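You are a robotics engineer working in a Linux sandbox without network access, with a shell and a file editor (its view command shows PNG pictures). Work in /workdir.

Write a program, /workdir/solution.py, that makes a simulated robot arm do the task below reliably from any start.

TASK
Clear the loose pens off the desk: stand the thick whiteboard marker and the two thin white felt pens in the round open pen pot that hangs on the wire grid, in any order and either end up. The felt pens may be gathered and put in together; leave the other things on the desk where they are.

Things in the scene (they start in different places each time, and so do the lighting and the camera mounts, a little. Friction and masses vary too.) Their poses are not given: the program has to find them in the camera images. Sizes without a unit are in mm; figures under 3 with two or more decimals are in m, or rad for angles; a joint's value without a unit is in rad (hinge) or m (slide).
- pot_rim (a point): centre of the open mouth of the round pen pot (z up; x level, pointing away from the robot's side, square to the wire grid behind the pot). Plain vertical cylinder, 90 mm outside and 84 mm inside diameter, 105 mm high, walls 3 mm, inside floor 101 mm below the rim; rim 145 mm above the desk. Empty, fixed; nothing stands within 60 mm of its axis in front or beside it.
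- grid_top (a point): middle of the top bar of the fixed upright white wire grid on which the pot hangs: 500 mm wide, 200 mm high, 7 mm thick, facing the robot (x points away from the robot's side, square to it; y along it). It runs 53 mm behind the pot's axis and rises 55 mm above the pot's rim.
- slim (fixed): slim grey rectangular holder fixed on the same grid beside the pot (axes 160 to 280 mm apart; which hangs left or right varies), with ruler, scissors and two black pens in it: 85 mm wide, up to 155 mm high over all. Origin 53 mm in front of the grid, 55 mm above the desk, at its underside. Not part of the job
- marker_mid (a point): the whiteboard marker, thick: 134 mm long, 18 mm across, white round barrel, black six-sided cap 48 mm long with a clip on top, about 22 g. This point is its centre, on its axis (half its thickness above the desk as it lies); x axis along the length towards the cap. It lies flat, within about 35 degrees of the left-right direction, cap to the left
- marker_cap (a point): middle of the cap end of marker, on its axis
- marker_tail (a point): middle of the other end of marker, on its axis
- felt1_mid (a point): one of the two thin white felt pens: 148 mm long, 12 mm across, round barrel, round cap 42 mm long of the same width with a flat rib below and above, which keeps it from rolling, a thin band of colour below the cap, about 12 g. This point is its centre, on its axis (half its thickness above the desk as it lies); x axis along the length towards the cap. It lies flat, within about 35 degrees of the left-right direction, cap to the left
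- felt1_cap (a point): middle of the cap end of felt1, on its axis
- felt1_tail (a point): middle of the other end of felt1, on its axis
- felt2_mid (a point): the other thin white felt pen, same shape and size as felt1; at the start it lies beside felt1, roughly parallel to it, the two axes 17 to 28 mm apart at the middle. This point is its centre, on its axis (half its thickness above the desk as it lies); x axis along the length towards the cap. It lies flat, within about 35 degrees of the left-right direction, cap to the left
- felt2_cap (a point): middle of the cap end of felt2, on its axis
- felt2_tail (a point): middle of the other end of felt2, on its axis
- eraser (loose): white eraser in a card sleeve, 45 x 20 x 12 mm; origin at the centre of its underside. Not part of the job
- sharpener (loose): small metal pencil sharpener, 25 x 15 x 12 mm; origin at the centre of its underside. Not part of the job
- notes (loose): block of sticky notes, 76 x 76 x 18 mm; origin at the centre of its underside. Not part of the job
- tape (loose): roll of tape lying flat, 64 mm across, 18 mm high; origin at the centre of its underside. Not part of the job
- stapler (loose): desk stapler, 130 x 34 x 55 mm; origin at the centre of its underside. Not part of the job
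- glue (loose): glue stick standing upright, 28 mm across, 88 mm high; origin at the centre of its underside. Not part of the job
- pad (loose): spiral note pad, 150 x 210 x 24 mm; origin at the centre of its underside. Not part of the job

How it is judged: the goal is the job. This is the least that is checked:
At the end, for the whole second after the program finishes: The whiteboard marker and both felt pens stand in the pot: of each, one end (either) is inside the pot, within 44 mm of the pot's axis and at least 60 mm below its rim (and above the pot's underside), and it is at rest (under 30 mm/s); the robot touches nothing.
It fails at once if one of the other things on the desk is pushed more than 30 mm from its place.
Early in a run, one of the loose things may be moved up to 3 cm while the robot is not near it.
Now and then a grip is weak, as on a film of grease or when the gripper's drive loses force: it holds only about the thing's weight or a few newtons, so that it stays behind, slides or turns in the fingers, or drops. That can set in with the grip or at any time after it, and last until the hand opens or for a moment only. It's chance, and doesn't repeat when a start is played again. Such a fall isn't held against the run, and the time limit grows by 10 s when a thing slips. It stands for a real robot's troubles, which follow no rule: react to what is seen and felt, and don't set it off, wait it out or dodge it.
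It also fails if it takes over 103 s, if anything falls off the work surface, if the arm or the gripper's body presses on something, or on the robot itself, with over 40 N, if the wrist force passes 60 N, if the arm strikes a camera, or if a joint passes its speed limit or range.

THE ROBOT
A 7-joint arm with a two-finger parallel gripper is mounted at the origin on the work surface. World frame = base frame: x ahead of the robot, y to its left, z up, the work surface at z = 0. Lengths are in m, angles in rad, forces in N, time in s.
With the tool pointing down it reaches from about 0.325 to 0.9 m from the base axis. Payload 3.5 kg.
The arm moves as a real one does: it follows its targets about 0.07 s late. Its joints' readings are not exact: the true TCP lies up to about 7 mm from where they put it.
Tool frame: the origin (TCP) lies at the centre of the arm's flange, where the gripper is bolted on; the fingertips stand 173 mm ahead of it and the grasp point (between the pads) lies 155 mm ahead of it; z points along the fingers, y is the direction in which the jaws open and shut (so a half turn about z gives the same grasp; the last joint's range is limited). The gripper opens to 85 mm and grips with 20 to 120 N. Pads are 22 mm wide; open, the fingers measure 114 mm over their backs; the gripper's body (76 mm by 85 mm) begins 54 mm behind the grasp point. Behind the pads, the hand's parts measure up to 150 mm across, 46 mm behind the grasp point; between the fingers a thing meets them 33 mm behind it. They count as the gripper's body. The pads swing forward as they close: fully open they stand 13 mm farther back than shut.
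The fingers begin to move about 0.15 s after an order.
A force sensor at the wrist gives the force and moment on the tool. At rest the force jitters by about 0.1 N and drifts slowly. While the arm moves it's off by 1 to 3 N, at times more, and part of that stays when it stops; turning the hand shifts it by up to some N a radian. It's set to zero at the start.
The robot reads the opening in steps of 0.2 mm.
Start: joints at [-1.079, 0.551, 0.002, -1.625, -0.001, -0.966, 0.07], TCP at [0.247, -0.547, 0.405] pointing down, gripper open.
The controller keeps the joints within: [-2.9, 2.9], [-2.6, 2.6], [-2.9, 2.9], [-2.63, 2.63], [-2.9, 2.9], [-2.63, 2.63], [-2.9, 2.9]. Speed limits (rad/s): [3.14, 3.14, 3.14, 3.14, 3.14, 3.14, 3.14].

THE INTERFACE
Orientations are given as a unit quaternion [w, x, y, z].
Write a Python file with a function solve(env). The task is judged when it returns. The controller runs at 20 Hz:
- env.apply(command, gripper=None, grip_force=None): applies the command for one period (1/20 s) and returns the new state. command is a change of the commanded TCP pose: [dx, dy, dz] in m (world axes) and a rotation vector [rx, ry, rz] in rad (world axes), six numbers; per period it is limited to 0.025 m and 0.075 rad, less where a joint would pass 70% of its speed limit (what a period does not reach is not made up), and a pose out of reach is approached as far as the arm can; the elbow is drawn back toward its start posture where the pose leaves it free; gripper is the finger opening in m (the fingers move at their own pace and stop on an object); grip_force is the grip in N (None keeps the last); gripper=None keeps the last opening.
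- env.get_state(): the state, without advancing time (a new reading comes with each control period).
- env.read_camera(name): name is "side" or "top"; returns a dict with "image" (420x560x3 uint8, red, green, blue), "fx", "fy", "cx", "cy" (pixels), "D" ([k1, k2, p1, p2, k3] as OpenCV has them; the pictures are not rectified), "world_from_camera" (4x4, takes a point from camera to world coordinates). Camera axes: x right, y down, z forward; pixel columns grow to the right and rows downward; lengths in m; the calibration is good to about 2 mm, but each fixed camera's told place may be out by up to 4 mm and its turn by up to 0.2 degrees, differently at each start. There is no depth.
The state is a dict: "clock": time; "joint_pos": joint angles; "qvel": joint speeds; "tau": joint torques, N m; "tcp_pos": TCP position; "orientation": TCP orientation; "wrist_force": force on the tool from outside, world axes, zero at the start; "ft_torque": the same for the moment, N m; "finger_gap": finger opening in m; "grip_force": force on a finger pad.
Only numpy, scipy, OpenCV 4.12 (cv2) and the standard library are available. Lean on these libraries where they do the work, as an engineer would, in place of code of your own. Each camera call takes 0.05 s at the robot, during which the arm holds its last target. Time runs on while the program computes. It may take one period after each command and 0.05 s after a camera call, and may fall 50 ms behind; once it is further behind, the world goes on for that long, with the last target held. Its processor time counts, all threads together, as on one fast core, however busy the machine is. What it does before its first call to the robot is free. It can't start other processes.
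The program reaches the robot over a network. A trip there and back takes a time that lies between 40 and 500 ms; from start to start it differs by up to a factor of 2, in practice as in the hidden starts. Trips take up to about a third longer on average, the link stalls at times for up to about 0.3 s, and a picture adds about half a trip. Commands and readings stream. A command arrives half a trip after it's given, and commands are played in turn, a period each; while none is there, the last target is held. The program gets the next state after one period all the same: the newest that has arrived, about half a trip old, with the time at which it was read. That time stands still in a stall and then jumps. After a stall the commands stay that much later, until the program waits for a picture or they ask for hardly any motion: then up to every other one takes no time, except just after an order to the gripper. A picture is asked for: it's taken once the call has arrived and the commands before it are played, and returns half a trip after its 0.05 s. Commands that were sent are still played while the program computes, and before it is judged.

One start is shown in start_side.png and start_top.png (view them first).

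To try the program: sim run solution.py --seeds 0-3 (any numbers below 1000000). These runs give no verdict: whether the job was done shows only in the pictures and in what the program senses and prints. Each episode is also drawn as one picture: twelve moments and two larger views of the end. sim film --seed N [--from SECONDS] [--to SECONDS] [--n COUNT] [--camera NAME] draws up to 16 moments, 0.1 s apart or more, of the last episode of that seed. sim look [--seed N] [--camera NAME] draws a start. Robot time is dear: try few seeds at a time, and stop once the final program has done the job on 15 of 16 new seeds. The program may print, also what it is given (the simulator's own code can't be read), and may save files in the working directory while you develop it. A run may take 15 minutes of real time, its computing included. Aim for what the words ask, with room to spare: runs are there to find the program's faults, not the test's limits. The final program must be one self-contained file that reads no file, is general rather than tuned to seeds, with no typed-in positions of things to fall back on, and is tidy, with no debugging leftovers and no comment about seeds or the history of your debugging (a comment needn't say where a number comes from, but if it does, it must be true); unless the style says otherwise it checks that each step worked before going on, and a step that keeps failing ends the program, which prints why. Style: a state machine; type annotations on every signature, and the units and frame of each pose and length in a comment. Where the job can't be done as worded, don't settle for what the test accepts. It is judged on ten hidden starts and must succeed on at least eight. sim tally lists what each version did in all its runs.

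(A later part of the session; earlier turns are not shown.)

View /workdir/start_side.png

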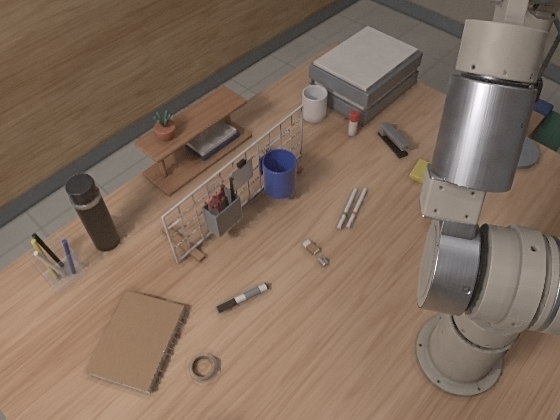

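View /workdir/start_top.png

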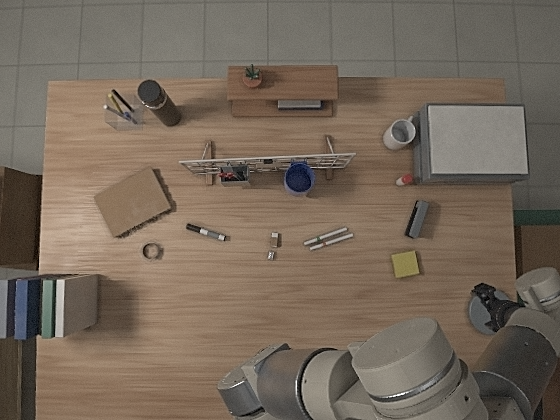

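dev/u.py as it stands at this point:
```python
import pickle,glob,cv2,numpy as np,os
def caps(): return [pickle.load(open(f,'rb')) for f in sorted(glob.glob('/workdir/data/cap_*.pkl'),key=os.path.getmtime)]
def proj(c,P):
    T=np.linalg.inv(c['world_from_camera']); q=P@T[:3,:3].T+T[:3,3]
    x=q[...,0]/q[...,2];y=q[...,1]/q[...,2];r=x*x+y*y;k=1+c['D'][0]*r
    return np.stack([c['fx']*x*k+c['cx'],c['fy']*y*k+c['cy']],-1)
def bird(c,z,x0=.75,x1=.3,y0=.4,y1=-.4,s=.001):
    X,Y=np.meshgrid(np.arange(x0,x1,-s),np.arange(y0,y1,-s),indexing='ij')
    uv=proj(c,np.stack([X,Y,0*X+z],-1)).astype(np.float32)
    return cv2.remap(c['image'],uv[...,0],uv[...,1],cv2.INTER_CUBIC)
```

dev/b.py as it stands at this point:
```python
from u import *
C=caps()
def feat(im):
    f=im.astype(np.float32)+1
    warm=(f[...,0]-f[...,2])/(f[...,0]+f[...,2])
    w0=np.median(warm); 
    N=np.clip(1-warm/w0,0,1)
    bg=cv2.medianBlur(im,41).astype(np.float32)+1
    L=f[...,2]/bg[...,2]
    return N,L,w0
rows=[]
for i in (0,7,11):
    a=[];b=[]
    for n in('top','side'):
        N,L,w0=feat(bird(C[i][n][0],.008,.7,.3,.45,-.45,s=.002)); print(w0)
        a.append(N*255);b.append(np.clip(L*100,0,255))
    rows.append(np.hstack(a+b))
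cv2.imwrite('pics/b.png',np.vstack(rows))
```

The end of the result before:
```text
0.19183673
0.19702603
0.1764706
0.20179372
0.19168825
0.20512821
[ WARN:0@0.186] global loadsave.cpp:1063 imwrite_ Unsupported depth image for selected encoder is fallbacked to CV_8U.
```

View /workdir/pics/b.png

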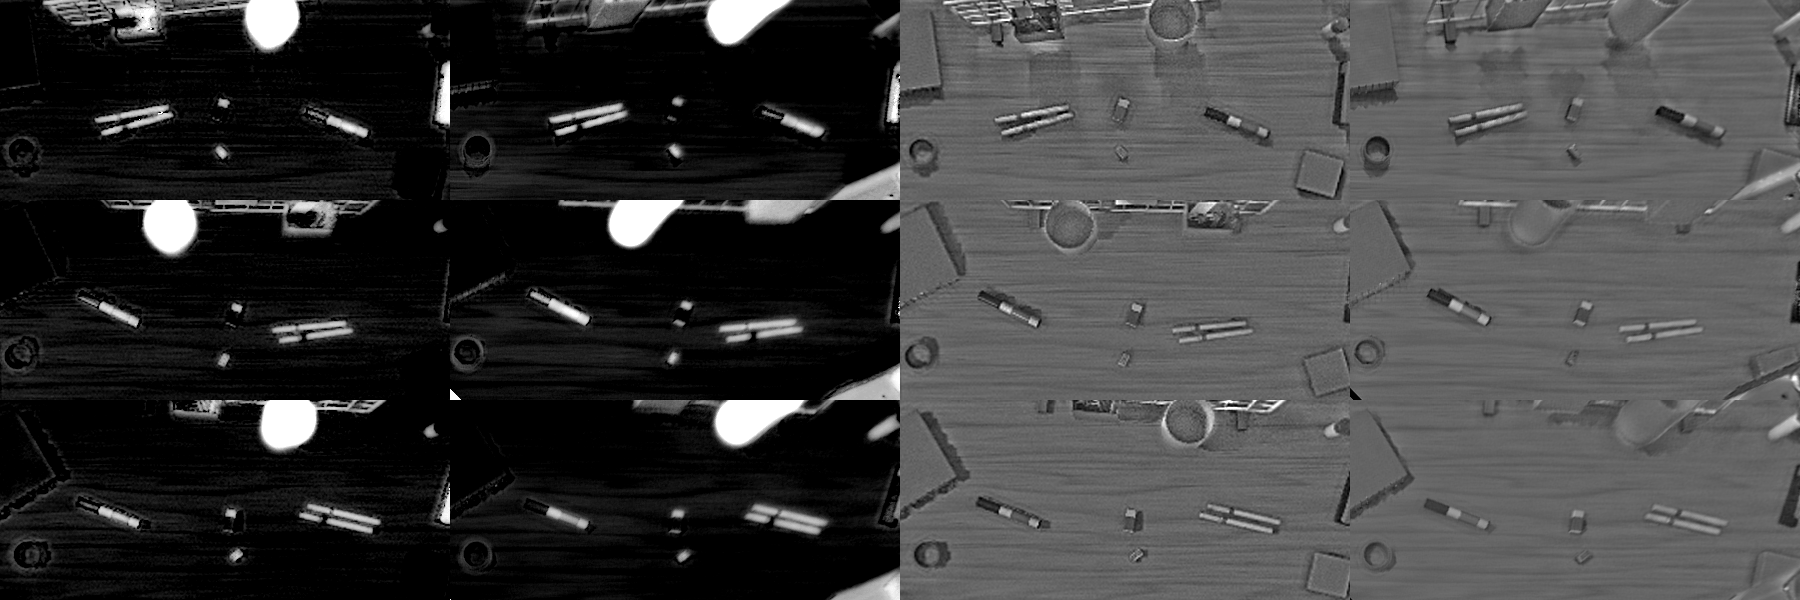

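```bash
cd /workdir; cat > dev/p1_vision.py <<'E'
"""Stand the whiteboard marker and the two felt pens in the pen pot.

Lengths are in m, angles in rad, forces in N and times in s. Points are in the world frame
(x ahead, y left, z up, desk at z = 0) unless a comment names the tool frame (origin at the flange,
z along the fingers, y across the jaws). A heading is an angle about world z, from world x.
"""
from __future__ import annotations

from dataclasses import dataclass, replace
from enum import Enum, auto
from typing import Any, Callable

import cv2
import numpy as np
from scipy import ndimage, optimize
from scipy.spatial.transform import Rotation

Array = np.ndarray
UP = np.array([0.0, 0.0, 1.0])  # unit vector, world

# Pot and grid: m, heights above the desk.
RIM_Z = 0.145
POT_FLOOR_Z = 0.044
POT_UNDERSIDE_Z = 0.040
POT_OUTER_RADIUS = 0.045
POT_INNER_RADIUS = 0.042
GRID_TOP_Z = 0.200
GRID_BEHIND_POT = 0.053

# The part of the desk that is searched, as a map with rows along x and columns along y.
MAP_ORIGIN = np.array([0.20, -0.52])  # m, world x, y of cell (0, 0)
MAP_SHAPE = (300, 520)
MAP_CELL = 0.002  # m


class Failure(Exception):
    """A step has failed for good; the message says why."""


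@dataclass(frozen=True)
class Kind:
    name: str
    length: float  # m
    radius: float  # m
    cap: float  # m, length of the cap
    count: int


MARKER = Kind("marker", 0.134, 0.009, 0.048, 1)
FELT = Kind("felt pen", 0.148, 0.006, 0.042, 2)


@dataclass(frozen=True)
class Pen:
    """A pen lying on the desk."""
    kind: Kind
    centre: Array  # m, world x, y
    heading: float  # rad, world, along the pen (the marker's points to its cap)


@dataclass(frozen=True)
class Pot:
    centre: Array  # m, world x, y of the axis
    heading: float  # rad, world, square to the grid and away from the robot


def unit(heading: float | Array) -> Array:
    """World x, y of the level unit vector(s) with this heading (rad)."""
    return np.stack([np.cos(heading), np.sin(heading)], axis=-1)


def wrap(angle: float, period: float = 2 * np.pi) -> float:
    """The angle (rad) brought within half a period of zero."""
    return (angle + period / 2) % period - period / 2


def at_height(xy: Array, z: float) -> Array:
    """World points (m) from their x, y and a common height."""
    return np.concatenate([xy, np.full(xy.shape[:-1] + (1,), z)], axis=-1)


# ---------------------------------------------------------------- vision

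class Picture:
    """One camera picture with its calibration."""

    def __init__(self, frame: dict[str, Any]) -> None:
        self.image = frame["image"]
        self.frame = frame
        self.camera_from_world = np.linalg.inv(frame["world_from_camera"])  # 4x4, m

    def project(self, points: Array) -> Array:
        """Pixel column, row of world points (m). Written out, as cv2.projectPoints is too slow for maps."""
        local = points @ self.camera_from_world[:3, :3].T + self.camera_from_world[:3, 3]
        x, y = local[..., 0] / local[..., 2], local[..., 1] / local[..., 2]
        k1, k2, p1, p2, k3 = self.frame["D"]
        r2 = x * x + y * y
        radial = 1 + r2 * (k1 + r2 * (k2 + r2 * k3))
        column = self.frame["fx"] * (x * radial + 2 * p1 * x * y + p2 * (r2 + 2 * x * x)) + self.frame["cx"]
        row = self.frame["fy"] * (y * radial + 2 * p2 * x * y + p1 * (r2 + 2 * y * y)) + self.frame["cy"]
        return np.stack([column, row], axis=-1).astype(np.float32)

    def colours(self, points: Array) -> Array:
        """Colours seen towards a 2-D array of world points (m)."""
        return cv2.remap(self.image, self.project(points), None, cv2.INTER_CUBIC, borderMode=cv2.BORDER_REPLICATE)


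def warmth(colours: Array) -> Array:
    """How much redder than blue: clearly positive for wood in light or shade, near 0 for white and grey."""
    red, blue = colours[..., 0].astype(np.float32), colours[..., 2].astype(np.float32)
    return (red - blue) / (red + blue + 1)


def blueness(colours: Array) -> Array:
    """1 for the blue of the pot, 0 for wood, white and grey."""
    return np.clip((-warmth(colours) - 0.02) / 0.08, 0, 1)


def map_points() -> Array:
    """World x, y (m) of every cell of the desk map."""
    return MAP_ORIGIN + MAP_CELL * np.moveaxis(np.indices(MAP_SHAPE), 0, -1)


def map_lookup(layer: Array, xy: Array) -> Array:
    """Values of a desk map layer at world x, y (m)."""
    cells = np.moveaxis((xy - MAP_ORIGIN) / MAP_CELL, -1, 0)
    return ndimage.map_coordinates(layer, cells, order=1, mode="nearest")


def distance_to_pen(pen: Pen, xy: Array) -> Array:
    """Distance (m) from world x, y to the pen's axis."""
    axis = unit(pen.heading)
    along = np.clip((xy - pen.centre) @ axis, -pen.kind.length / 2, pen.kind.length / 2)
    return np.linalg.norm(xy - pen.centre - along[..., None] * axis, axis=-1)


def find_pot(pictures: list[Picture]) -> Pot:
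    """Fit the pot's outline to the blue in each picture, then the grid's top bar behind it."""
    ring = POT_OUTER_RADIUS * unit(np.linspace(0, 2 * np.pi, 48, endpoint=False))  # m, about the axis
    cells = map_points()
    centres = []
    for picture in pictures:
        blue_map = blueness(picture.colours(at_height(cells, (RIM_Z + POT_UNDERSIDE_Z) / 2)))
        filled = ndimage.uniform_filter(blue_map, round(2 * POT_OUTER_RADIUS / MAP_CELL), mode="constant")
        if filled.max() < 0.6:
            raise Failure("the pot is not to be seen")
        blue = cv2.GaussianBlur(blueness(picture.image), (0, 0), 1.0)

        def misfit(centre: Array) -> float:
            rims = picture.project(np.vstack([at_height(centre + ring, z) for z in (RIM_Z, POT_UNDERSIDE_Z)]))
            outline = cv2.convexHull(rims)[:, 0]
            edges = np.roll(outline, -1, axis=0) - outline
            middles = outline + edges / 2
            outward = np.stack([edges[:, 1], -edges[:, 0]], axis=1)
            lengths = np.linalg.norm(outward, axis=1)
            step = 1.5 * outward / lengths[:, None]  # pixels
            inner, outer = (ndimage.map_coordinates(blue, p.T[::-1], order=1) for p in (middles - step, middles + step))
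            return float(np.average((1 - inner) ** 2 + outer ** 2, weights=lengths))

        start = cells[np.unravel_index(filled.argmax(), MAP_SHAPE)]
        centres.append(refine(misfit, start, np.array([0.008, 0.008])))
    if np.linalg.norm(centres[0] - centres[1]) > 0.025:
        raise Failure("the two cameras disagree about the pot")
    centre = np.mean(centres, axis=0)

    headings = np.radians(np.arange(-30, 30.1, 0.5))
    along = np.linspace(-0.11, 0.11, 45)[:, None, None]  # m along the grid, from the pot
    behind = GRID_BEHIND_POT + np.arange(-0.016, 0.0161, 0.002)[None, :, None]  # m from the pot's axis
    contrast = np.zeros(len(headings))
    for picture, seen_at in zip(pictures, centres):
        for i, heading in enumerate(headings):
            strip = seen_at + behind * unit(heading) + along * unit(heading + np.pi / 2)
            profile = np.median(picture.colours(at_height(strip, GRID_TOP_Z))[..., 2], axis=0)
            contrast[i] += np.max(profile[3:-3] - (profile[:-6] + profile[6:]) / 2)
    return Pot(centre, float(headings[ndimage.gaussian_filter1d(contrast, 2).argmax()]))


def refine(cost: Callable[[Array], float], start: Array, scale: Array) -> Array:
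    """Local minimum of the cost near start; scale gives the first step in each variable."""
    simplex = np.vstack([np.zeros(len(start)), np.eye(len(start))])
    best = optimize.minimize(lambda v: cost(start + v * scale), simplex[0], method="Nelder-Mead",
                             options={"initial_simplex": simplex, "xatol": 0.05, "fatol": 1.0, "maxfev": 120})
    return start + best.x * scale


class DeskView:
    """One picture redrawn as a map of the desk, with layers (0 to 1) that tell pens from wood."""

    MATCH = 0.3  # least score that counts as a pen

    def __init__(self, picture: Picture) -> None:
        colours = picture.colours(at_height(map_points(), 0.008))
        warm = warmth(colours)
        blue = np.ascontiguousarray(colours[..., 2])
        light = blue / (cv2.medianBlur(blue, 41).astype(np.float32) + 1)  # relative to the surroundings
        self.plain = np.clip((0.85 - warm / np.median(warm)) / 0.6, 0, 1) * (1 - blueness(colours))
        self.white = self.plain * np.clip((light - 0.9) / 0.3, 0, 1)
        self.dark = np.clip((0.9 - light) / 0.3, 0, 1)

    def score(self, kind: Kind, poses: Array) -> Array:
        """How well a pen fits at each pose (rows of world x, y in m and heading in rad)."""
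        axis, side = unit(poses[:, 2]), unit(poses[:, 2] + np.pi / 2)

        def patch(layer: Array, start: float, stop: float, offsets: list[float]) -> Array:
            """Mean of the layer from start to stop along the pen, at the offsets across it (m, from its centre)."""
            along = np.linspace(start, stop, 2 + int((stop - start) / 0.008))
            xy = (poses[:, None, None, :2] + along[:, None, None] * axis[:, None, None]
                  + np.array(offsets)[:, None] * side[:, None, None])
            return map_lookup(layer, xy).mean(axis=(1, 2))

        end, body, flank = kind.length / 2, [-kind.radius / 2, kind.radius / 2], kind.radius + 0.004
        if kind is MARKER:
            neck = end - kind.cap
            parts = [patch(self.dark, neck + 0.003, end - 0.003, body), patch(self.white, neck - 0.018, neck - 0.003, body),
                     patch(self.plain, -end + 0.022, neck - 0.022, body), patch(self.plain, -end + 0.003, -end + 0.018, body)]
        else:
            stops = np.linspace(-end + 0.002, end - 0.002, 5)
            parts = [patch(self.white, a, b, body) for a, b in zip(stops, stops[1:])]
        ends = patch(self.plain, end + 0.003, end + 0.009, [0.0]) + patch(self.plain, -end - 0.009, -end - 0.003, [0.0])
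        flanks = [patch(self.plain, -end, end, [offset]) for offset in (-flank, flank)]
        return ((np.mean(parts, axis=0) + np.min(parts, axis=0)) / 2 - 0.4 * ends
                - 0.8 * np.min(flanks, axis=0) - 0.15 * np.max(flanks, axis=0))

    def find_pens(self, allowed: Array) -> list[Pen]:
        """The pens whose centres lie in the allowed cells of the map."""
        thin = ndimage.uniform_filter(self.plain, 31) < 0.55
        ridge = ndimage.gaussian_filter(self.plain, 1.5)
        seeds = allowed & thin & (ridge > 0.45) & (ridge >= ndimage.maximum_filter(ridge, 3) - 0.05)
        seeds &= np.indices(MAP_SHAPE).sum(axis=0) % 3 == 0
        xy = map_points()[seeds]
        headings = np.radians(np.arange(0, 180, 5))
        probes = xy[:, None, None] + np.linspace(-0.045, 0.045, 6)[:, None] * unit(headings)[:, None]
        support = map_lookup(np.maximum(self.plain, self.dark), probes).mean(axis=2)
        best = np.argsort(-support, axis=1)[:, :2]
        poses = np.column_stack([np.repeat(xy, 2, axis=0), headings[best.ravel()]])
        poses = poses[np.take_along_axis(support, best, axis=1).ravel() > 0.55]

        pens: list[Pen] = []
        for kind in (MARKER, FELT):
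            trials = np.vstack([poses, poses + [0, 0, np.pi]]) if kind is MARKER else poses
            scores = self.score(kind, trials)
            for _ in range(kind.count):
                for pen in pens:
                    scores[distance_to_pen(pen, trials[:, :2]) < pen.kind.radius + 0.003] = -1
                if not np.any(scores > self.MATCH / 2):
                    break
                pose = refine(lambda p: -self.score(kind, p[None])[0], trials[scores.argmax()], np.array([0.002, 0.002, 0.04]))
                print('   ',kind.name,pose.round(4),self.score(kind, pose[None]).round(2),len(trials)) #DEV
                if self.score(kind, pose[None])[0] > self.MATCH:
                    pens.append(Pen(kind, pose[:2], float(pose[2])))
        return pens
E
cat > dev/t1.py <<'E'
from u import *
from p1_vision import *
import time
rows=[]
for c in caps():
    P=[Picture(c[n][0]) for n in('top','side')]
    t=time.process_time(); pot=find_pot(P); t1=time.process_time(); print(pot,t1-t)
    allowed=(map_points()-pot.centre)@unit(pot.heading)<GRID_BEHIND_POT-0.02
    r=[]
    for p in P:
        t=time.process_time();v=DeskView(p); pens=v.find_pens(allowed); print(time.process_time()-t)
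        im=p.image.copy(); im=cv2.resize(im,None,fx=3,fy=3,interpolation=cv2.INTER_CUBIC)
        f=lambda x:np.int32((p.project(x)+.5)*3-.5)
        for pen in pens:
            e=f(at_height(pen.centre+np.outer([-1,1],unit(pen.heading))*pen.kind.length/2,.008)); cv2.line(im,e[0],e[1],(255,0,0),1)
        cv2.polylines(im,[f(at_height(pot.centre+.045*unit(np.linspace(0,6.28,40)),RIM_Z))],1,(0,255,0))
        e=f(at_height(pot.centre+.053*unit(pot.heading)+np.outer([-.2,.2],unit(pot.heading+np.pi/2)),.2)); cv2.line(im,e[0],e[1],(255,0,0),1)
        r.append(im[380:780,480:1180] if p is P[0] else im[400:1000,480:1180][::1][:600])
    rows.append(np.vstack(r))
cv2.imwrite('pics/b.png',np.vstack([np.hstack([rows[i] for i in j]) for j in ((0,1,4),(7,8,11))])[...,::-1])
E
python3 dev/t1.py
```

View /workdir/pics/b.png

```text
Pot(centre=array([ 0.6477882 , -0.08594732]), heading=0.10471975511965978) 0.09212168799999998
    marker [ 0.456  -0.2216  1.2163] [0.91] 1312
    felt pen [0.4737 0.1863 1.7554] [0.76] 656
    felt pen [0.4529 0.1781 1.844 ] [0.71] 656
0.08750706200000002
    marker [ 0.458  -0.2331  1.1784] [0.8] 1626
    felt pen [0.4752 0.1784 1.7619] [0.72] 813
    felt pen [0.4549 0.1681 1.8471] [0.68] 813
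0.10453536099999994
Pot(centre=array([ 0.62849453, -0.10371555]), heading=-0.11344640137963143) 0.08000717699999993
    marker [0.4464 0.2277 1.9057] [0.83] 1060
    felt pen [ 0.4667 -0.2186  1.1888] [0.81] 530
    felt pen [ 0.4411 -0.22    1.2109] [0.71] 530
0.08533908099999987
    marker [0.44   0.223  1.9253] [0.93] 1296
    felt pen [ 0.4606 -0.2157  1.1984] [0.64] 648
    felt pen [ 0.4338 -0.2178  1.2013] [0.6] 648
0.09497104899999997
Pot(centre=array([ 0.62104678, -0.16880764]), heading=0.026179938779914945) 0.10907939300000002
    marker [ 0.4686 -0.1826  1.4067] [0.82] 1086
    felt pen [0.4538 0.2448 1.2382] [0.55] 543
    felt pen [0.4671 0.2232 1.1802] [0.59] 543
0.08589462799999992
    marker [ 0.4717 -0.1862  1.3302] [0.86] 1322
    felt pen [0.4532 0.2435 1.2287] [0.63] 661
    felt pen [0.4678 0.2244 1.1618] [0.61] 661
0.08307527799999992
Pot(centre=array([ 0.62055961, -0.11778122]), heading=-0.09599310885968812) 0.07081081300000003
    marker [0.4758 0.1957 2.0208] [0.93] 1036
    felt pen [ 0.4763 -0.2097  1.4405] [0.76] 518
    felt pen [ 0.4512 -0.206   1.4085] [0.65] 518
0.07746285400000019
    marker [0.4796 0.1955 2.0288] [0.94] 1388
    felt pen [ 0.4789 -0.2058  1.4285] [0.67] 694
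    felt pen [ 0.4532 -0.2018  1.398 ] [0.57] 694
0.0822090990000004
Traceback (most recent call last):
  File "/workdir/dev/t1.py", line 7, in <module>
    t=time.process_time(); pot=find_pot(P); t1=time.process_time(); print(pot,t1-t)
                               ~~~~~~~~^^^
  File "/workdir/dev/p1_vision.py", line 163, in find_pot
    raise Failure("the two cameras disagree about the pot")
p1_vision.Failure: the two cameras disagree about the pot
```

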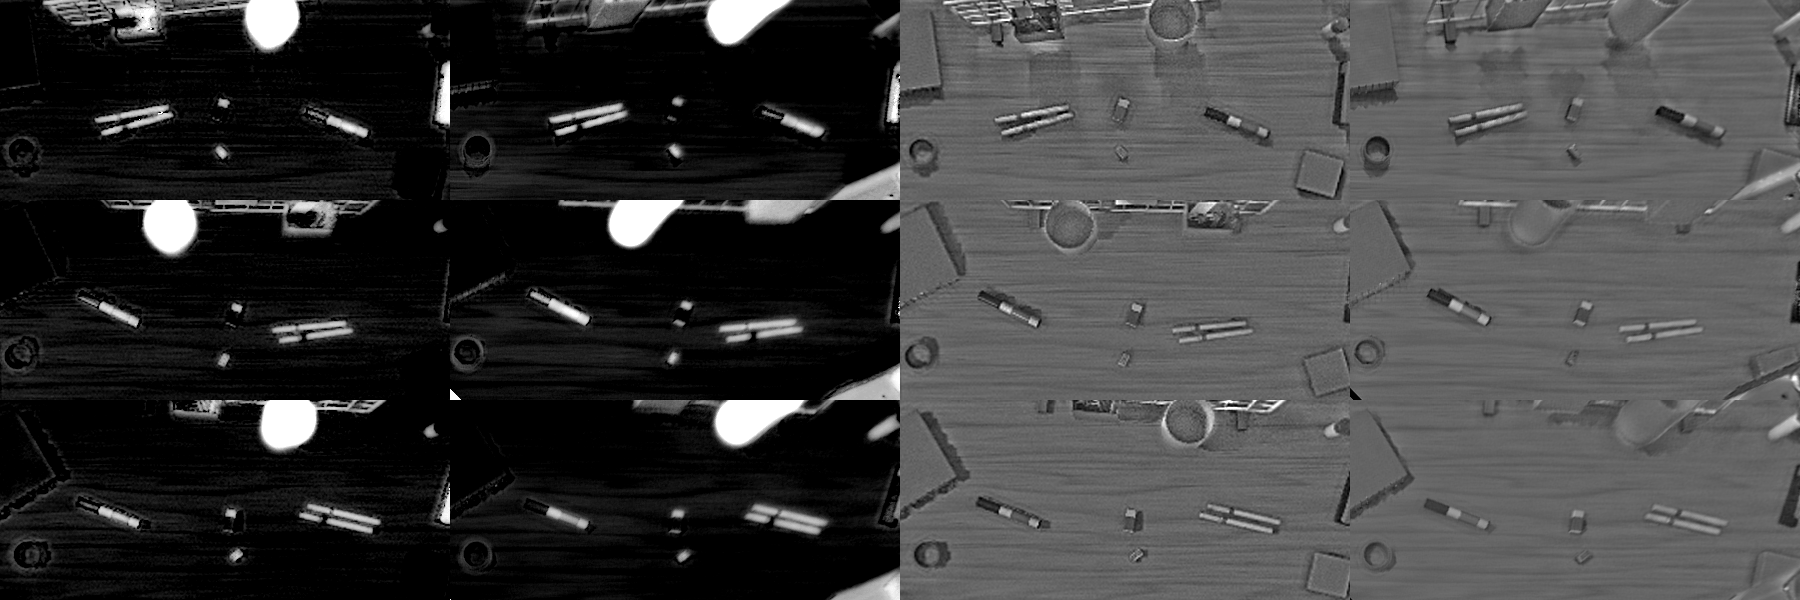

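```bash
cd /workdir; python3 - <<'E'
s=open('dev/p1_vision.py').read()
a=s.index("    centres = []\n"); b=s.index("        blue = cv2.Gauss")
s=s[:a]+'''    agreed = np.prod([blueness(p.colours(at_height(cells, (RIM_Z + POT_UNDERSIDE_Z) / 2))) for p in pictures], axis=0)
    filled = ndimage.uniform_filter(agreed, round(2 * POT_OUTER_RADIUS / MAP_CELL), mode="constant")
    if filled.max() < 0.5:
        raise Failure("the pot is not to be seen")
    start = cells[np.unravel_index(filled.argmax(), MAP_SHAPE)]
    centres = []
    for picture in pictures:
'''+s[b:]
s=s.replace("        start = cells[np.unravel_index(filled.argmax(), MAP_SHAPE)]\n","")
s=s.replace("    if np.linalg.norm(centres[0]","    print('potdiff',(centres[0]-centres[1]).round(4),filled.max()) #DEV\n    if np.linalg.norm(centres[0]")
open('dev/p1_vision.py','w').write(s)
E
python3 dev/t1.py | grep -v '^0'
```

View /workdir/pics/b.png

```text
potdiff [0.0024 0.0026] 0.81462145
Pot(centre=array([ 0.64754749, -0.08575647]), heading=0.11344640137963143) 0.1154468500000001
    marker [ 0.456  -0.2216  1.2163] [0.91] 1308
    felt pen [0.4737 0.1863 1.7554] [0.76] 654
    felt pen [0.4529 0.1781 1.844 ] [0.71] 654
    marker [ 0.458  -0.2331  1.1784] [0.8] 1644
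    felt pen [0.4752 0.1784 1.7619] [0.72] 822
    felt pen [0.4549 0.1681 1.8471] [0.68] 822
potdiff [ 0.0126 -0.0045] 0.8499265
Pot(centre=array([ 0.62846725, -0.10367754]), heading=-0.11344640137963143) 0.09026776400000003
    marker [0.4464 0.2277 1.9057] [0.83] 1060
    felt pen [ 0.4667 -0.2186  1.1888] [0.81] 530
    felt pen [ 0.4411 -0.22    1.2109] [0.71] 530
    marker [0.44   0.223  1.9253] [0.93] 1296
    felt pen [ 0.4606 -0.2157  1.1984] [0.64] 648
    felt pen [ 0.4338 -0.2178  1.2013] [0.6] 648
potdiff [ 0.001  -0.0053] 0.8540565
Pot(centre=array([ 0.62096552, -0.16879125]), heading=0.026179938779914945) 0.0821211770000001
    marker [ 0.4686 -0.1826  1.4067] [0.82] 1086
    felt pen [0.4538 0.2448 1.2382] [0.55] 543
    felt pen [0.4671 0.2232 1.1802] [0.59] 543
    marker [ 0.4717 -0.1862  1.3302] [0.86] 1322
    felt pen [0.4532 0.2435 1.2287] [0.63] 661
    felt pen [0.4678 0.2244 1.1618] [0.61] 661
potdiff [ 0.0017 -0.0072] 0.8573632
Pot(centre=array([ 0.62059216, -0.11779138]), heading=-0.09599310885968812) 0.07516937399999968
    marker [0.4758 0.1957 2.0208] [0.93] 1036
    felt pen [ 0.4763 -0.2097  1.4405] [0.76] 518
    felt pen [ 0.4512 -0.206   1.4085] [0.65] 518
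    marker [0.4796 0.1955 2.0288] [0.94] 1388
    felt pen [ 0.4789 -0.2058  1.4285] [0.67] 694
    felt pen [ 0.4532 -0.2018  1.398 ] [0.57] 694
potdiff [0.0049 0.0027] 0.7867666
Pot(centre=array([0.65073106, 0.14377448]), heading=-0.05235987755982989) 0.07597465000000003
    marker [ 0.463  -0.1809  1.4258] [0.89] 1128
    felt pen [0.4857 0.2388 1.6227] [0.65] 564
    felt pen [0.4601 0.2333 1.646 ] [0.64] 564
    marker [ 0.4645 -0.1855  1.4686] [0.84] 1396
    felt pen [0.4856 0.241  1.6118] [0.63] 698
    felt pen [0.461  0.2328 1.6401] [0.64] 698
potdiff [ 0.0023 -0.0073] 0.8401336
Pot(centre=array([ 0.63895332, -0.09935935]), heading=-0.09599310885968812) 0.07342016600000001
    marker [0.4744 0.2506 1.9993] [0.89] 1154
    felt pen [ 0.4533 -0.222   1.7321] [0.6] 577
    felt pen [ 0.4788 -0.232   1.7321] [0.69] 577
    marker [0.4765 0.2493 2.0268] [0.92] 1144
    felt pen [ 0.4813 -0.2267  1.7209] [0.51] 572
    felt pen [ 0.4549 -0.2163  1.7062] [0.44] 572
potdiff [ 0.0002 -0.0048] 0.8476297
Pot(centre=array([ 0.63155227, -0.06108825]), heading=-0.061086523819801536) 0.07691592899999966
    marker [0.4579 0.1996 2.0977] [0.93] 1236
    felt pen [ 0.474  -0.1908  1.3353] [0.81] 618
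    felt pen [ 0.4499 -0.1929  1.2557] [0.73] 618
    marker [0.4625 0.2001 2.0815] [0.97] 1096
    felt pen [ 0.4781 -0.1867  1.331 ] [0.66] 548
    felt pen [ 0.4523 -0.1892  1.257 ] [0.6] 548
potdiff [-0.0023 -0.0003] 0.7521141
Pot(centre=array([0.63730261, 0.0993493 ]), heading=-0.03490658503988659) 0.0775360049999998
    marker [0.4823 0.2349 1.1514] [0.87] 1206
    felt pen [ 0.429  -0.1803  1.7099] [0.55] 603
    felt pen [ 0.4476 -0.1655  1.6867] [0.59] 603
    marker [0.4866 0.2353 1.1128] [0.95] 1032
    felt pen [ 0.4507 -0.164   1.6738] [0.47] 516
    felt pen [ 0.4315 -0.1771  1.7003] [0.43] 516
potdiff [0.0101 0.0089] 0.7314521
Pot(centre=array([0.61823142, 0.15579265]), heading=0.06981317007977318) 0.07649245400000027
    marker [0.4487 0.2341 1.3571] [0.74] 1080
    felt pen [ 0.4506 -0.2066  1.8269] [0.5] 540
    felt pen [ 0.4669 -0.1891  1.9013] [0.58] 540
    marker [0.4492 0.2257 1.3084] [0.81] 1428
    felt pen [ 0.4652 -0.1923  1.9107] [0.41] 714
    felt pen [ 0.4483 -0.2096  1.829 ] [0.32] 714
potdiff [ 0.0064 -0.0028] 0.7745761
Pot(centre=array([0.64266031, 0.10975801]), heading=0.06981317007977318) 0.11583135799999988
    marker [0.4855 0.2509 1.3491] [0.81] 1262
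    felt pen [ 0.4771 -0.2179  1.3987] [0.66] 631
    felt pen [ 0.453  -0.2055  1.457 ] [0.6] 631
    marker [0.4773 0.2543 1.3743] [0.86] 2076
    felt pen [ 0.4722 -0.2099  1.375 ] [0.47] 1038
    felt pen [ 0.4476 -0.1969  1.4403] [0.5] 1038
potdiff [-0.0022  0.0035] 0.74653137
Pot(centre=array([0.63403405, 0.14073458]), heading=-0.11344640137963143) 0.11208058000000065
    marker [0.4486 0.1656 1.6982] [0.88] 1034
    felt pen [ 0.4594 -0.168   1.9489] [0.69] 517
    felt pen [ 0.4419 -0.1846  1.9338] [0.65] 517
    marker [0.4586 0.1615 1.7304] [0.8] 1450
    felt pen [ 0.4675 -0.1675  1.9602] [0.49] 725
    felt pen [ 0.4495 -0.1837  1.9307] [0.48] 725
potdiff [ 0.0072 -0.0091] 0.8493861
Pot(centre=array([ 0.64367493, -0.11174615]), heading=-0.07853981633974483) 0.10651588700000048
    marker [0.4749 0.2349 1.2359] [0.79] 1030
    felt pen [ 0.4554 -0.2207  1.359 ] [0.65] 515
    felt pen [ 0.4729 -0.235   1.3469] [0.63] 515
    marker [0.4732 0.2387 1.2029] [0.75] 1482
    felt pen [ 0.4718 -0.2287  1.3291] [0.52] 741
    felt pen [ 0.4531 -0.2134  1.3206] [0.54] 741
```

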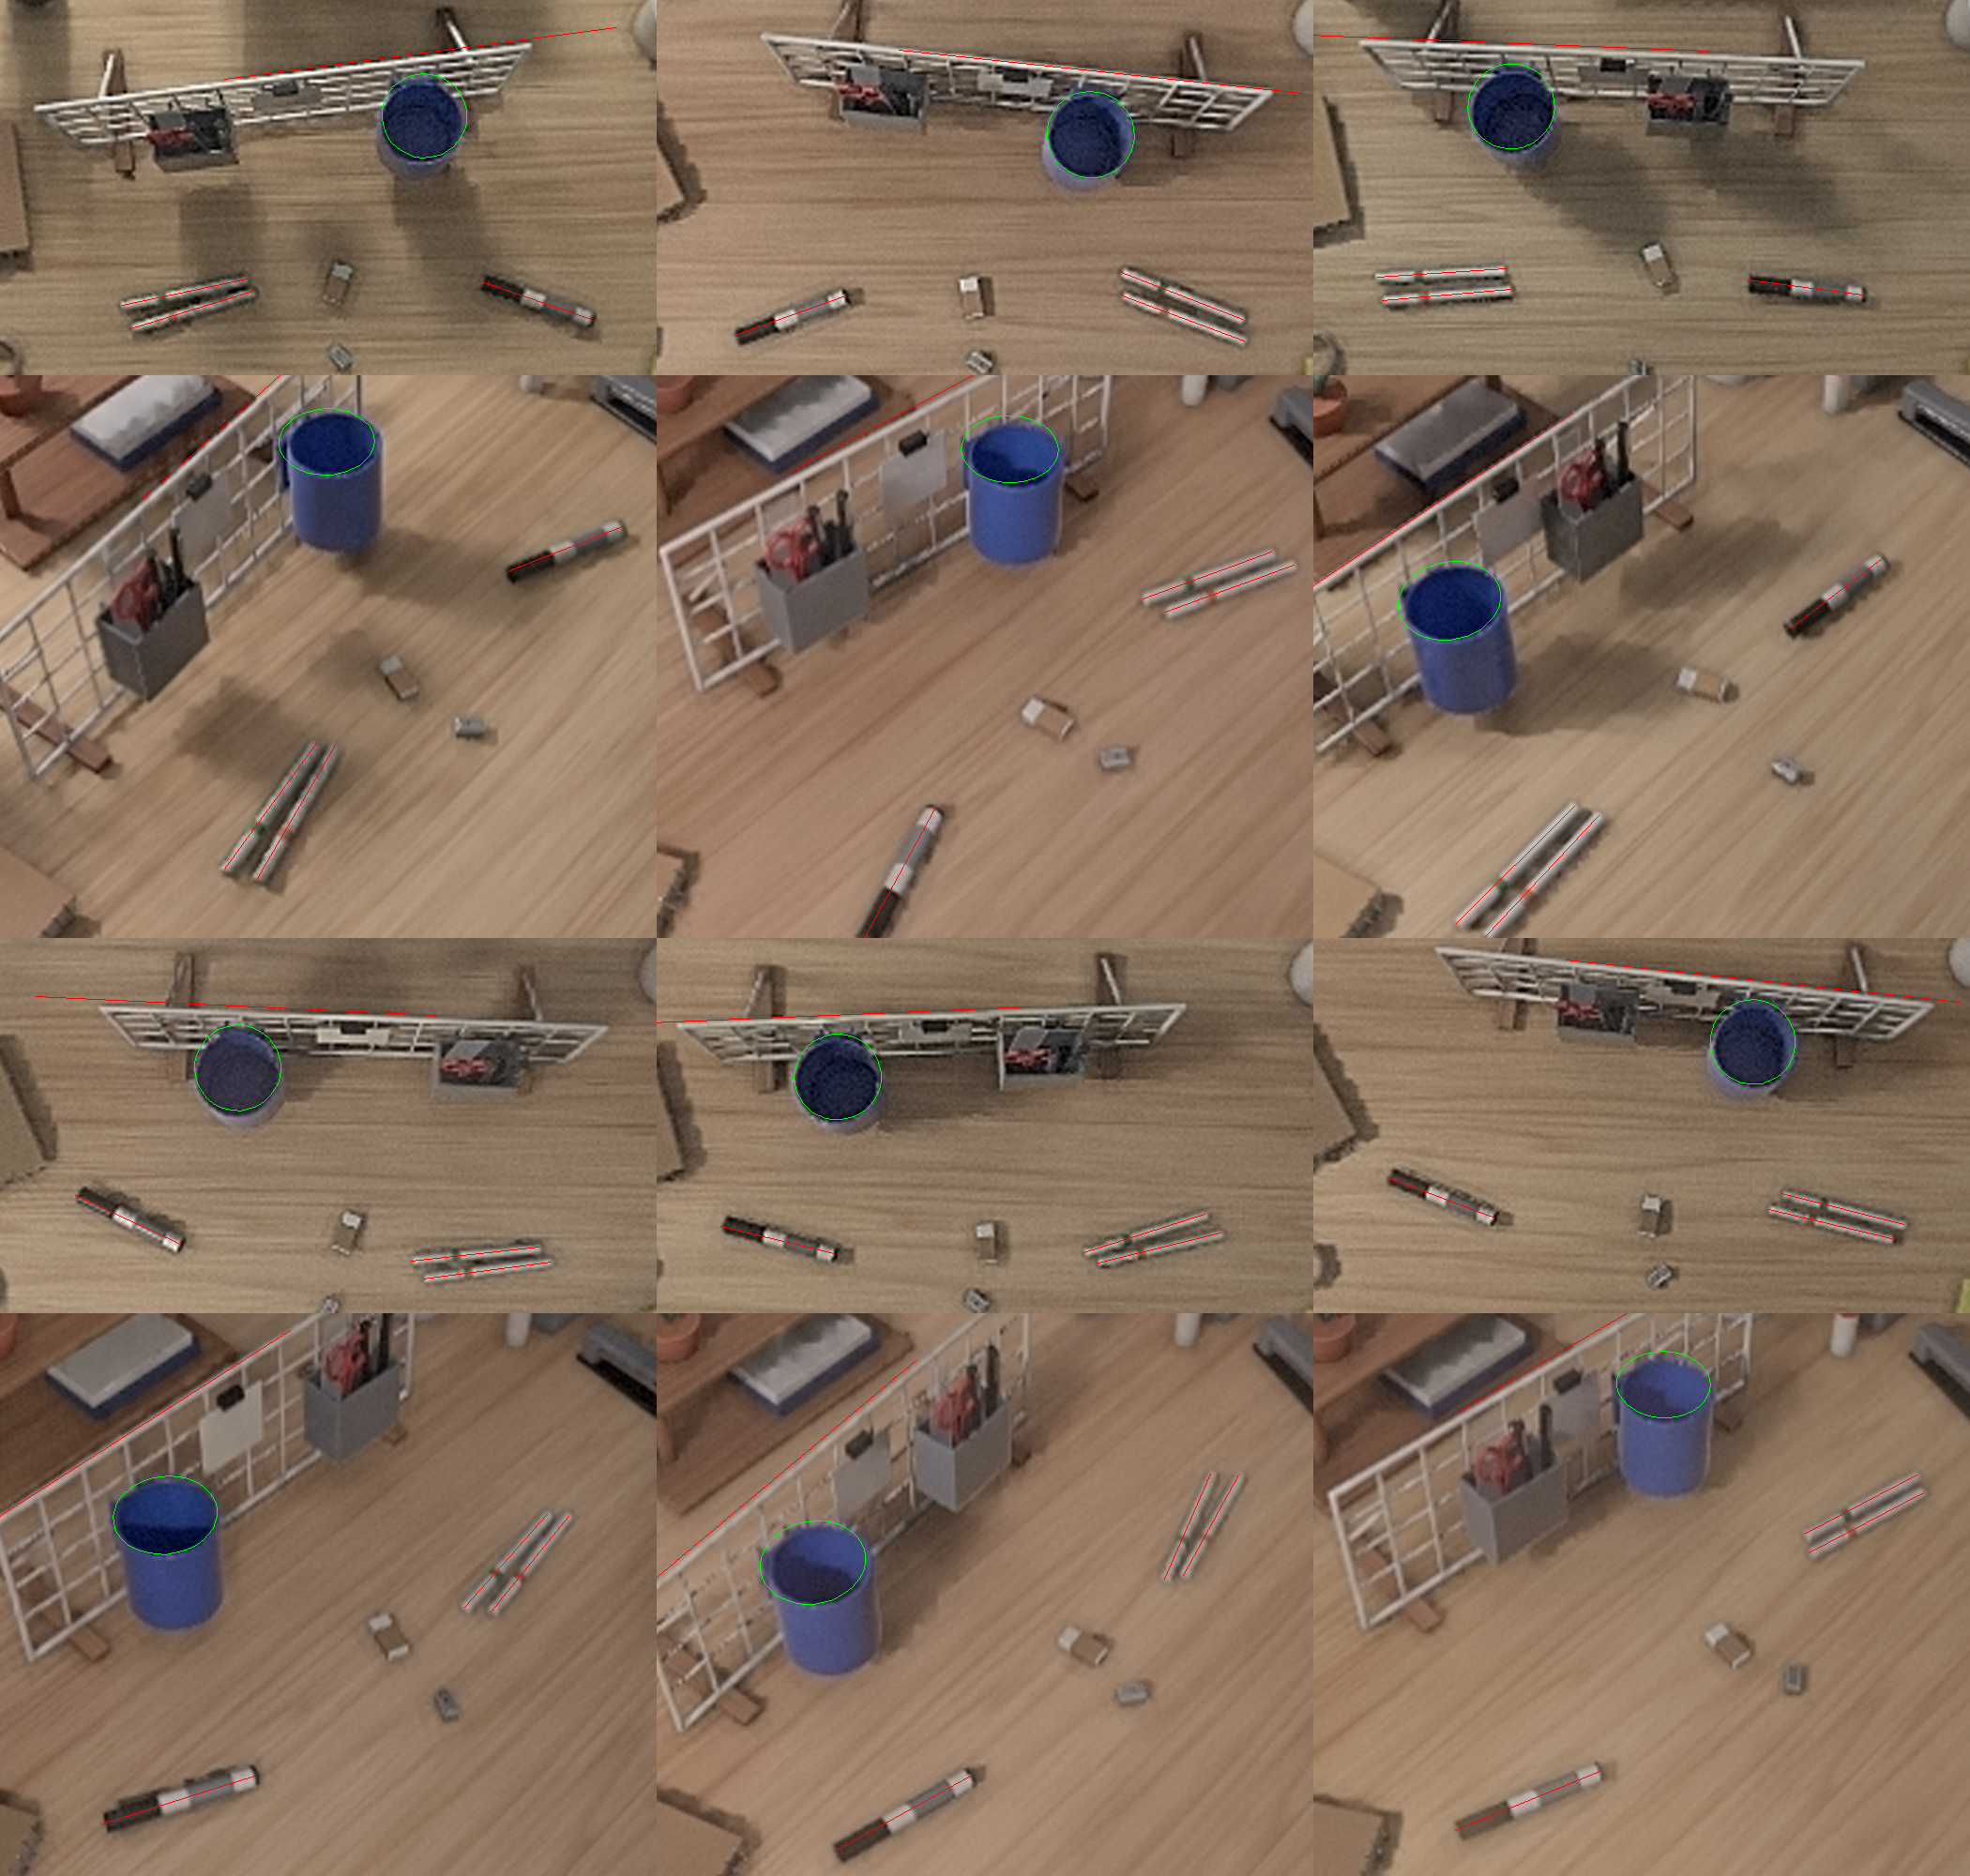

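```bash
cd /workdir; python3 - <<'E'
s=open('dev/p1_vision.py').read()
s=s.replace('''            return float(np.average((1 - inner) ** 2 + outer ** 2, weights=lengths))
''','''            free = outward @ to_grid < 0.6 * lengths  # the blue bracket hides the outline towards the grid
            return float(np.average((1 - inner) ** 2 + outer ** 2, weights=lengths * free))
''')
s=s.replace('''        blue = cv2.GaussianBlur(blueness(picture.image), (0, 0), 1.0)
''','''        blue = cv2.GaussianBlur(blueness(picture.image), (0, 0), 1.0)
        to_grid = np.diff(picture.project(at_height(np.array([start, start + [0.01, 0]]), RIM_Z)), axis=0)[0]
        to_grid /= np.linalg.norm(to_grid)  # world x as a unit vector in the picture
''')
s=s.replace('''        flanks = [patch(self.plain, -end''','''        flanks = [patch(self.plain if kind is MARKER else self.white, -end''')
open('dev/p1_vision.py','w').write(s)
E
python3 dev/t1.py | grep -E 'potdiff|felt' | awk '{printf "%s %s", $0, (NR%5?"":"\n")}' | sed 's/felt pen \[[^]]*\]//g'
cat > dev/rec.py <<'E'

# ---- development recorder
import pickle as _pk
class _Rec:
    def __init__(s,env): s.env=env; s.log=[]; s.pics=[]
    def apply(s,c,gripper=None,grip_force=None):
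        st=s.env.apply(c,gripper=gripper,grip_force=grip_force); s.log.append((np.array(c),gripper,st)); return st
    def get_state(s): return s.env.get_state()
    def read_camera(s,n):
        f=s.env.read_camera(n); s.pics.append((n,len(s.log),s.env.get_state(),f)); return f
_solve=solve
def solve(env):
    r=_Rec(env)
    try: _solve(r)
    finally:
        tag=int(abs([p for p in r.pics if p[0]=='top'][0][3]['world_from_camera'][0,3])*1e7)
        _pk.dump((r.log,r.pics),open(f'/workdir/data/run_{tag}.pkl','wb')); print('tag',tag)
E
cat > dev/probe_body.py <<'E'

TIP=np.array([0,0,.173])
def rot(a,b): return Rotation.from_euler('ZY',[a,-b])*Rotation.from_euler('x',np.pi)
class A:
    def __init__(s,env):
        s.env=env; s.st=env.get_state(); s.p=s.st['tcp_pos'].copy(); s.R=Rotation.from_quat(s.st['orientation'],scalar_first=True)
        x=s.R.apply([1,0,0]); s.v=np.r_[s.p+s.R.apply(TIP),np.arctan2(x[1],x[0]),0]
    def step(s,v,**k):
        R=rot(v[3],v[4]); p=v[:3]-R.apply(TIP)
        s.st=s.env.apply(np.r_[p-s.p,(R*s.R.inv()).as_rotvec()],**k); s.p=p; s.R=R; s.v=np.array(v)
    def move(s,v,T):
        a=s.v.copy(); n=int(T*20)
        for i in range(1,n+1): s.step(a+(np.array(v)-a)*(1-np.cos(np.pi*i/n))/2)
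    def wait(s,T,**k):
        for i in range(int(T*20)): s.step(s.v,**k)
    def rep(s,m):
        R=Rotation.from_quat(s.st['orientation'],scalar_first=True)
        print(m,round(s.st['clock'],2),s.st['joint_pos'].round(2),'err',((s.st['tcp_pos']-s.p)*1e3).round(1),(R*s.R.inv()).as_rotvec().round(3),s.st['wrist_force'].round(1),round(s.st['finger_gap'],4),s.st['grip_force'])
    def look(s): return [Picture(s.env.read_camera(n)) for n in('top','side')]
def solve(env):
    a=A(env); P=a.look(); pot=find_pot(P)
    allowed=(map_points()-pot.centre)@unit(pot.heading)<GRID_BEHIND_POT-0.02
    pens=[DeskView(p).find_pens(allowed) for p in P]
    for k,(idx,off,side) in enumerate((([0],.009,0),([1,2],.02,.022))):
        ps=[pp[i] for pp in pens for i in idx]
        c=np.mean([p.centre for p in ps],0); h=np.mean([p.heading for p in ps]); g=c+unit(h)*off; th=np.radians(25)
        a.wait(.05,gripper=.065,grip_force=40)
        a.move([*g,.12,h,-th],4); a.wait(.5); a.rep('hover'); a.look()
        a.move([*g,.012,h,-th],1.5); a.wait(.6); f0=a.st['wrist_force'].copy()
        while a.v[2]>-.012:
            v=a.v.copy(); v[2]-=.001; a.step(v); a.wait(.3); f=a.st['wrist_force']-f0
            print(round(v[2],4),((a.st['tcp_pos']-a.p)*1e3).round(2),f.round(1))
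            if f[2]>10: break
        v=a.v.copy(); v[2]+=.0066+.002; a.move(v,.3); a.wait(.3); a.rep('up'); a.wait(1.2,gripper=0.); a.rep('closed')
        a.move([*g,.14,h,-th],1.2); a.wait(.4); a.rep('lifted'); a.look()
        al=pot.heading+np.radians(40)
        a.move([*(pot.centre-[.13,0]),.2,al,np.pi/2-th],3.5); a.wait(.5); a.rep('turned'); a.look()
        q=pot.centre+side*unit(al+np.pi/2)
        a.move([*(pot.centre-[.11,0]),.29,al,np.pi/2-th],1);a.move([*q,.29,al,np.pi/2-th],1.2); a.wait(.5); a.rep('above'); a.look()
        a.move([*q,.175,al,np.pi/2-th],2.5); a.wait(.5); a.rep('in'); a.look()
        a.wait(1,gripper=.055); a.rep('open')
        a.move([*(q-.06*unit(al)),.25,al,np.pi/2-th],1.2)
        a.move([.33,-.25,.22,al,0],2.5); a.wait(.5); a.rep('park'); a.look()
E
cat dev/p1_vision.py dev/probe_body.py dev/rec.py > dev/probe.py; python3 -m py_compile dev/probe.py && sim run dev/probe.py --seeds 1
```

```text
potdiff [0.0066 0.0013] 0.81462145      [0.79] 656      [0.72] 656      [0.73] 830      [0.7] 830 
potdiff [ 0.0126 -0.0055] 0.8499265      [0.82] 532      [0.72] 532      [0.76] 662      [0.67] 662 
potdiff [ 0.0025 -0.0068] 0.8540565      [0.68] 543      [0.59] 543      [0.71] 665      [0.75] 665 
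potdiff [ 0.0024 -0.0096] 0.8573632      [0.77] 520      [0.67] 520      [0.69] 696      [0.6] 696 
potdiff [0.0058 0.0034] 0.7867666      [0.74] 566      [0.69] 566      [0.71] 714      [0.66] 714 
potdiff [ 0.0033 -0.0099] 0.8401336      [0.65] 583      [0.73] 583      [0.58] 580      [0.49] 580 
potdiff [ 0.0004 -0.0065] 0.8476297      [0.83] 626      [0.73] 626      [0.76] 556      [0.66] 556 
potdiff [0.0062 0.0052] 0.7521141      [0.65] 615      [0.6] 615      [0.6] 571      [0.51] 571 
potdiff [0.0059 0.0073] 0.7314521      [0.55] 546      [0.62] 546      [0.43] 730      [0.36] 730 
potdiff [ 0.0138 -0.0035] 0.7745761      [0.7] 641      [0.62] 641      [0.55] 1052      [0.54] 1052 
potdiff [-0.0047  0.003 ] 0.74653137      [0.69] 519      [0.65] 519      [0.45] 730      [0.48] 730 
potdiff [ 0.004 -0.012] 0.8493861      [0.68] 527      [0.69] 527      [0.67] 761      [0.61] 761 
seed 1: ran (70.76 s, 0.39 s of it while the program computed)
  peaks (forces smoothed over 0.04 s; joint_speed as a share of its limit): {'wrist_N': 19.69, 'joint_speed': 0.34}
  printed:
    potdiff [0.0066 0.0013] 0.81462145
        marker [ 0.456  -0.2216  1.2163] [0.91] 1312
        felt pen [0.4738 0.1864 1.7575] [0.79] 656
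        felt pen [0.4529 0.1781 1.8436] [0.72] 656
        marker [ 0.458  -0.2331  1.1784] [0.8] 1660
        felt pen [0.4754 0.1784 1.7605] [0.73] 830
        felt pen [0.455  0.168  1.8494] [0.7] 830
    hover 5.41 [-0.07  0.66 -0.07 -2.05 -0.65 -0.66 -0.75] err [-0.9 -0.5  0.3] [-0.001 -0.002  0.   ] [-0.5  3.5 -0.8] 0.0651 0.0
    0.011 [-0.57 -0.34  0.24] [ 1.2 -0.4  1.6]
    0.01 [-0.53 -0.34  0.21] [ 1.6 -0.6  2.8]
    0.009 [-0.84 -0.21  0.07] [ 0.7 -0.1  1. ]
    0.008 [-0.96 -0.2  -0.01] [ 0.4 -0.2  0.7]
    0.007 [-0.83 -0.26  0.38] [ 0.3 -0.1  0.7]
    0.006 [-0.68 -0.34  0.6 ] [ 1.  -0.4  2.4]
    0.005 [-0.91 -0.22  0.07] [-0.2 -0.  -0.8]
    0.004 [-0.74 -0.28  0.44] [ 0.1  0.  -0.4]
    0.003 [-0.81 -0.25  0.21] [ 0.   0.1 -0.4]
    0.002 [-0.85 -0.25  0.11] [-0.4  0.1 -0.7]
    0.001 [-0.85 -0.24  0.11] [-0.  -0.1 -0.4]
    -0.0 [-0.85 -0.25  0.11] [-0.1  0.1 -0.5]
    -0.001 [-0.81 -0.26  0.21] [-0.1  0.2 -0.1]
    -0.002 [-0.74 -0.32  0.29] [0.9 0.6 3.8]
    -0.003 [-0.69 -0.36  0.94] [ 1.3  4.1 12.5]
    up 13.94 [ 0.17  1.03 -0.4  -1.93 -0.2  -0.37 -1.07] err [-0.4 -0.4  0.8] [-0.001 -0.004  0.   ] [-0.4  3.5 -0.7] 0.0651 0.0
    closed 15.16 [ 0.18  1.03 -0.41 -1.92 -0.18 -0.37 -1.09] err [-0.8 -0.2  0.4] [-0.001 -0.002  0.   ] [-0.2  6.   4.9] 0.0181 39.33530830734526
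    lifted 16.75 [ 0.19  0.77 -0.43 -1.9  -0.22 -0.63 -1.15] err [-0.7  0.   0.2] [-0.001 -0.002  0.001] [-0.7  3.6 -0.9] 0.0181 39.017916177544976
    turned 21.4 [-1.07  0.7   0.37 -2.12  1.28 -0.96 -2.69] err [-1.1 -0.2  0.4] [-0.    -0.    -0.002] [-1.4  1.3  0.5] 0.0181 39.04565177290351
    above 24.73 [-0.87  0.6   0.35 -1.83  1.24 -0.99 -2.28] err [-0.8 -0.   0. ] [ 0.     0.    -0.002] [-1.3  1.6  0.5] 0.0181 39.053547295188764
    in 28.34 [-0.88  0.81  0.37 -1.85  1.31 -0.9  -2.52] err [-0.7 -0.3  0.3] [-0.    -0.001 -0.002] [-1.2  1.3  0.4] 0.0181 39.0552053033025
    open 30.05 [-0.89  0.81  0.37 -1.85  1.3  -0.9  -2.52] err [-0.9 -0.3  0.2] [ 0.    -0.    -0.002] [-1.4  1.3  0.8] 0.0549 0.0
    park 34.23 [-0.4   0.34 -0.19 -2.07  0.09 -0.74 -1.45] err [-1.  -0.4  0.5] [-0.001 -0.002 -0.001] [0.  2.7 0.1] 0.0549 0.0
    hover 39.37 [ 0.86  0.73 -0.19 -1.92 -0.39 -0.75 -0.78] err [-0.8 -0.6  0.4] [ 0.    -0.002  0.   ] [-1.8  3.3 -0.7] 0.0651 0.0
    0.011 [-0.72 -0.2   0.92] [0.1 0.2 0.1]
    0.01 [-0.72 -0.2   1.04] [-0.1 -0.1 -0.1]
    0.009 [-0.71 -0.18  0.95] [-0.   0.1  0.1]
    0.008 [-0.7  -0.18  0.95] [ 0.2 -0.1 -0.1]
    0.007 [-0.72 -0.2   1.04] [0.  0.2 0.1]
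    0.006 [-0.7  -0.18  0.95] [0.  0.3 0.1]
    0.005 [-0.71 -0.18  0.95] [ 0.2  0.1 -0.2]
    0.004 [-0.72 -0.2   1.05] [-0.1  0.  -0. ]
    0.003 [-0.71 -0.19  0.95] [0.1 0.  0.1]
    0.002 [-0.72 -0.2   1.05] [ 0.2 -0.  -0.1]
    0.001 [-0.76 -0.24  1.2 ] [-0.2  0.2 -0.1]
    -0.0 [-0.74 -0.22  1.14] [-0.2  0.2  0.4]
    -0.001 [-0.72 -0.21  1.05] [ 0.2  0.1 -0. ]
    -0.002 [-0.71 -0.19  0.96] [-0.1  0.1  0. ]
    -0.003 [-0.7  -0.2   1.27] [-0.1  1.1  3.4]
    -0.004 [-0.65 -0.1   1.71] [-2.8  5.2 17.1]
    up 48.49 [ 0.95  1.   -0.32 -1.88 -0.23 -0.51 -0.85] err [-0.5  0.2 -0. ] [ 0.002 -0.003  0.001] [-1.9  3.4 -0.2] 0.0651 0.0
    closed 49.67 [ 0.95  1.   -0.32 -1.88 -0.23 -0.51 -0.85] err [-0.9 -0.4  0.4] [ 0.    -0.002  0.   ] [-2.4  4.4  3.8] 0.0217 39.32813510298729
    lifted 51.3 [ 0.96  0.75 -0.33 -1.86 -0.24 -0.77 -0.92] err [-1.   0.   0.2] [ 0.    -0.002  0.001] [-1.8  3.4 -0.7] 0.0 0.0
    turned 55.92 [-0.99  0.7   0.26 -2.09  1.3  -1.02 -2.71] err [-0.8 -0.3  0.4] [-0.    -0.001 -0.002] [-1.6  1.5  0.8] 0.0 0.0
    above 59.15 [-0.83  0.58  0.3  -1.88  1.28 -1.01 -2.33] err [-0.9 -0.2  0.1] [ 0.     0.    -0.002] [-1.6  1.5  0.8] 0.0 0.0
    in 62.87 [-0.86  0.8   0.32 -1.9   1.36 -0.92 -2.59] err [-0.7 -0.3  0.3] [ 0.    -0.001 -0.002] [-1.4  1.2  0.9] 0.0 0.0
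    open 64.49 [-0.86  0.8   0.33 -1.9   1.35 -0.92 -2.59] err [-0.9 -0.3  0.2] [-0.    -0.    -0.002] [-1.3  1.2  0.9] 0.0549 0.0
    park 68.71 [-0.39  0.34 -0.2  -2.06  0.1  -0.74 -1.46] err [-1.  -0.3  0.3] [-0.001 -0.001 -0.001] [0.  2.7 0.2] 0.0549 0.0
    tag 4065128
seed 1 drawn, picture: /workdir/pics/film_23_1.png
1 run
```

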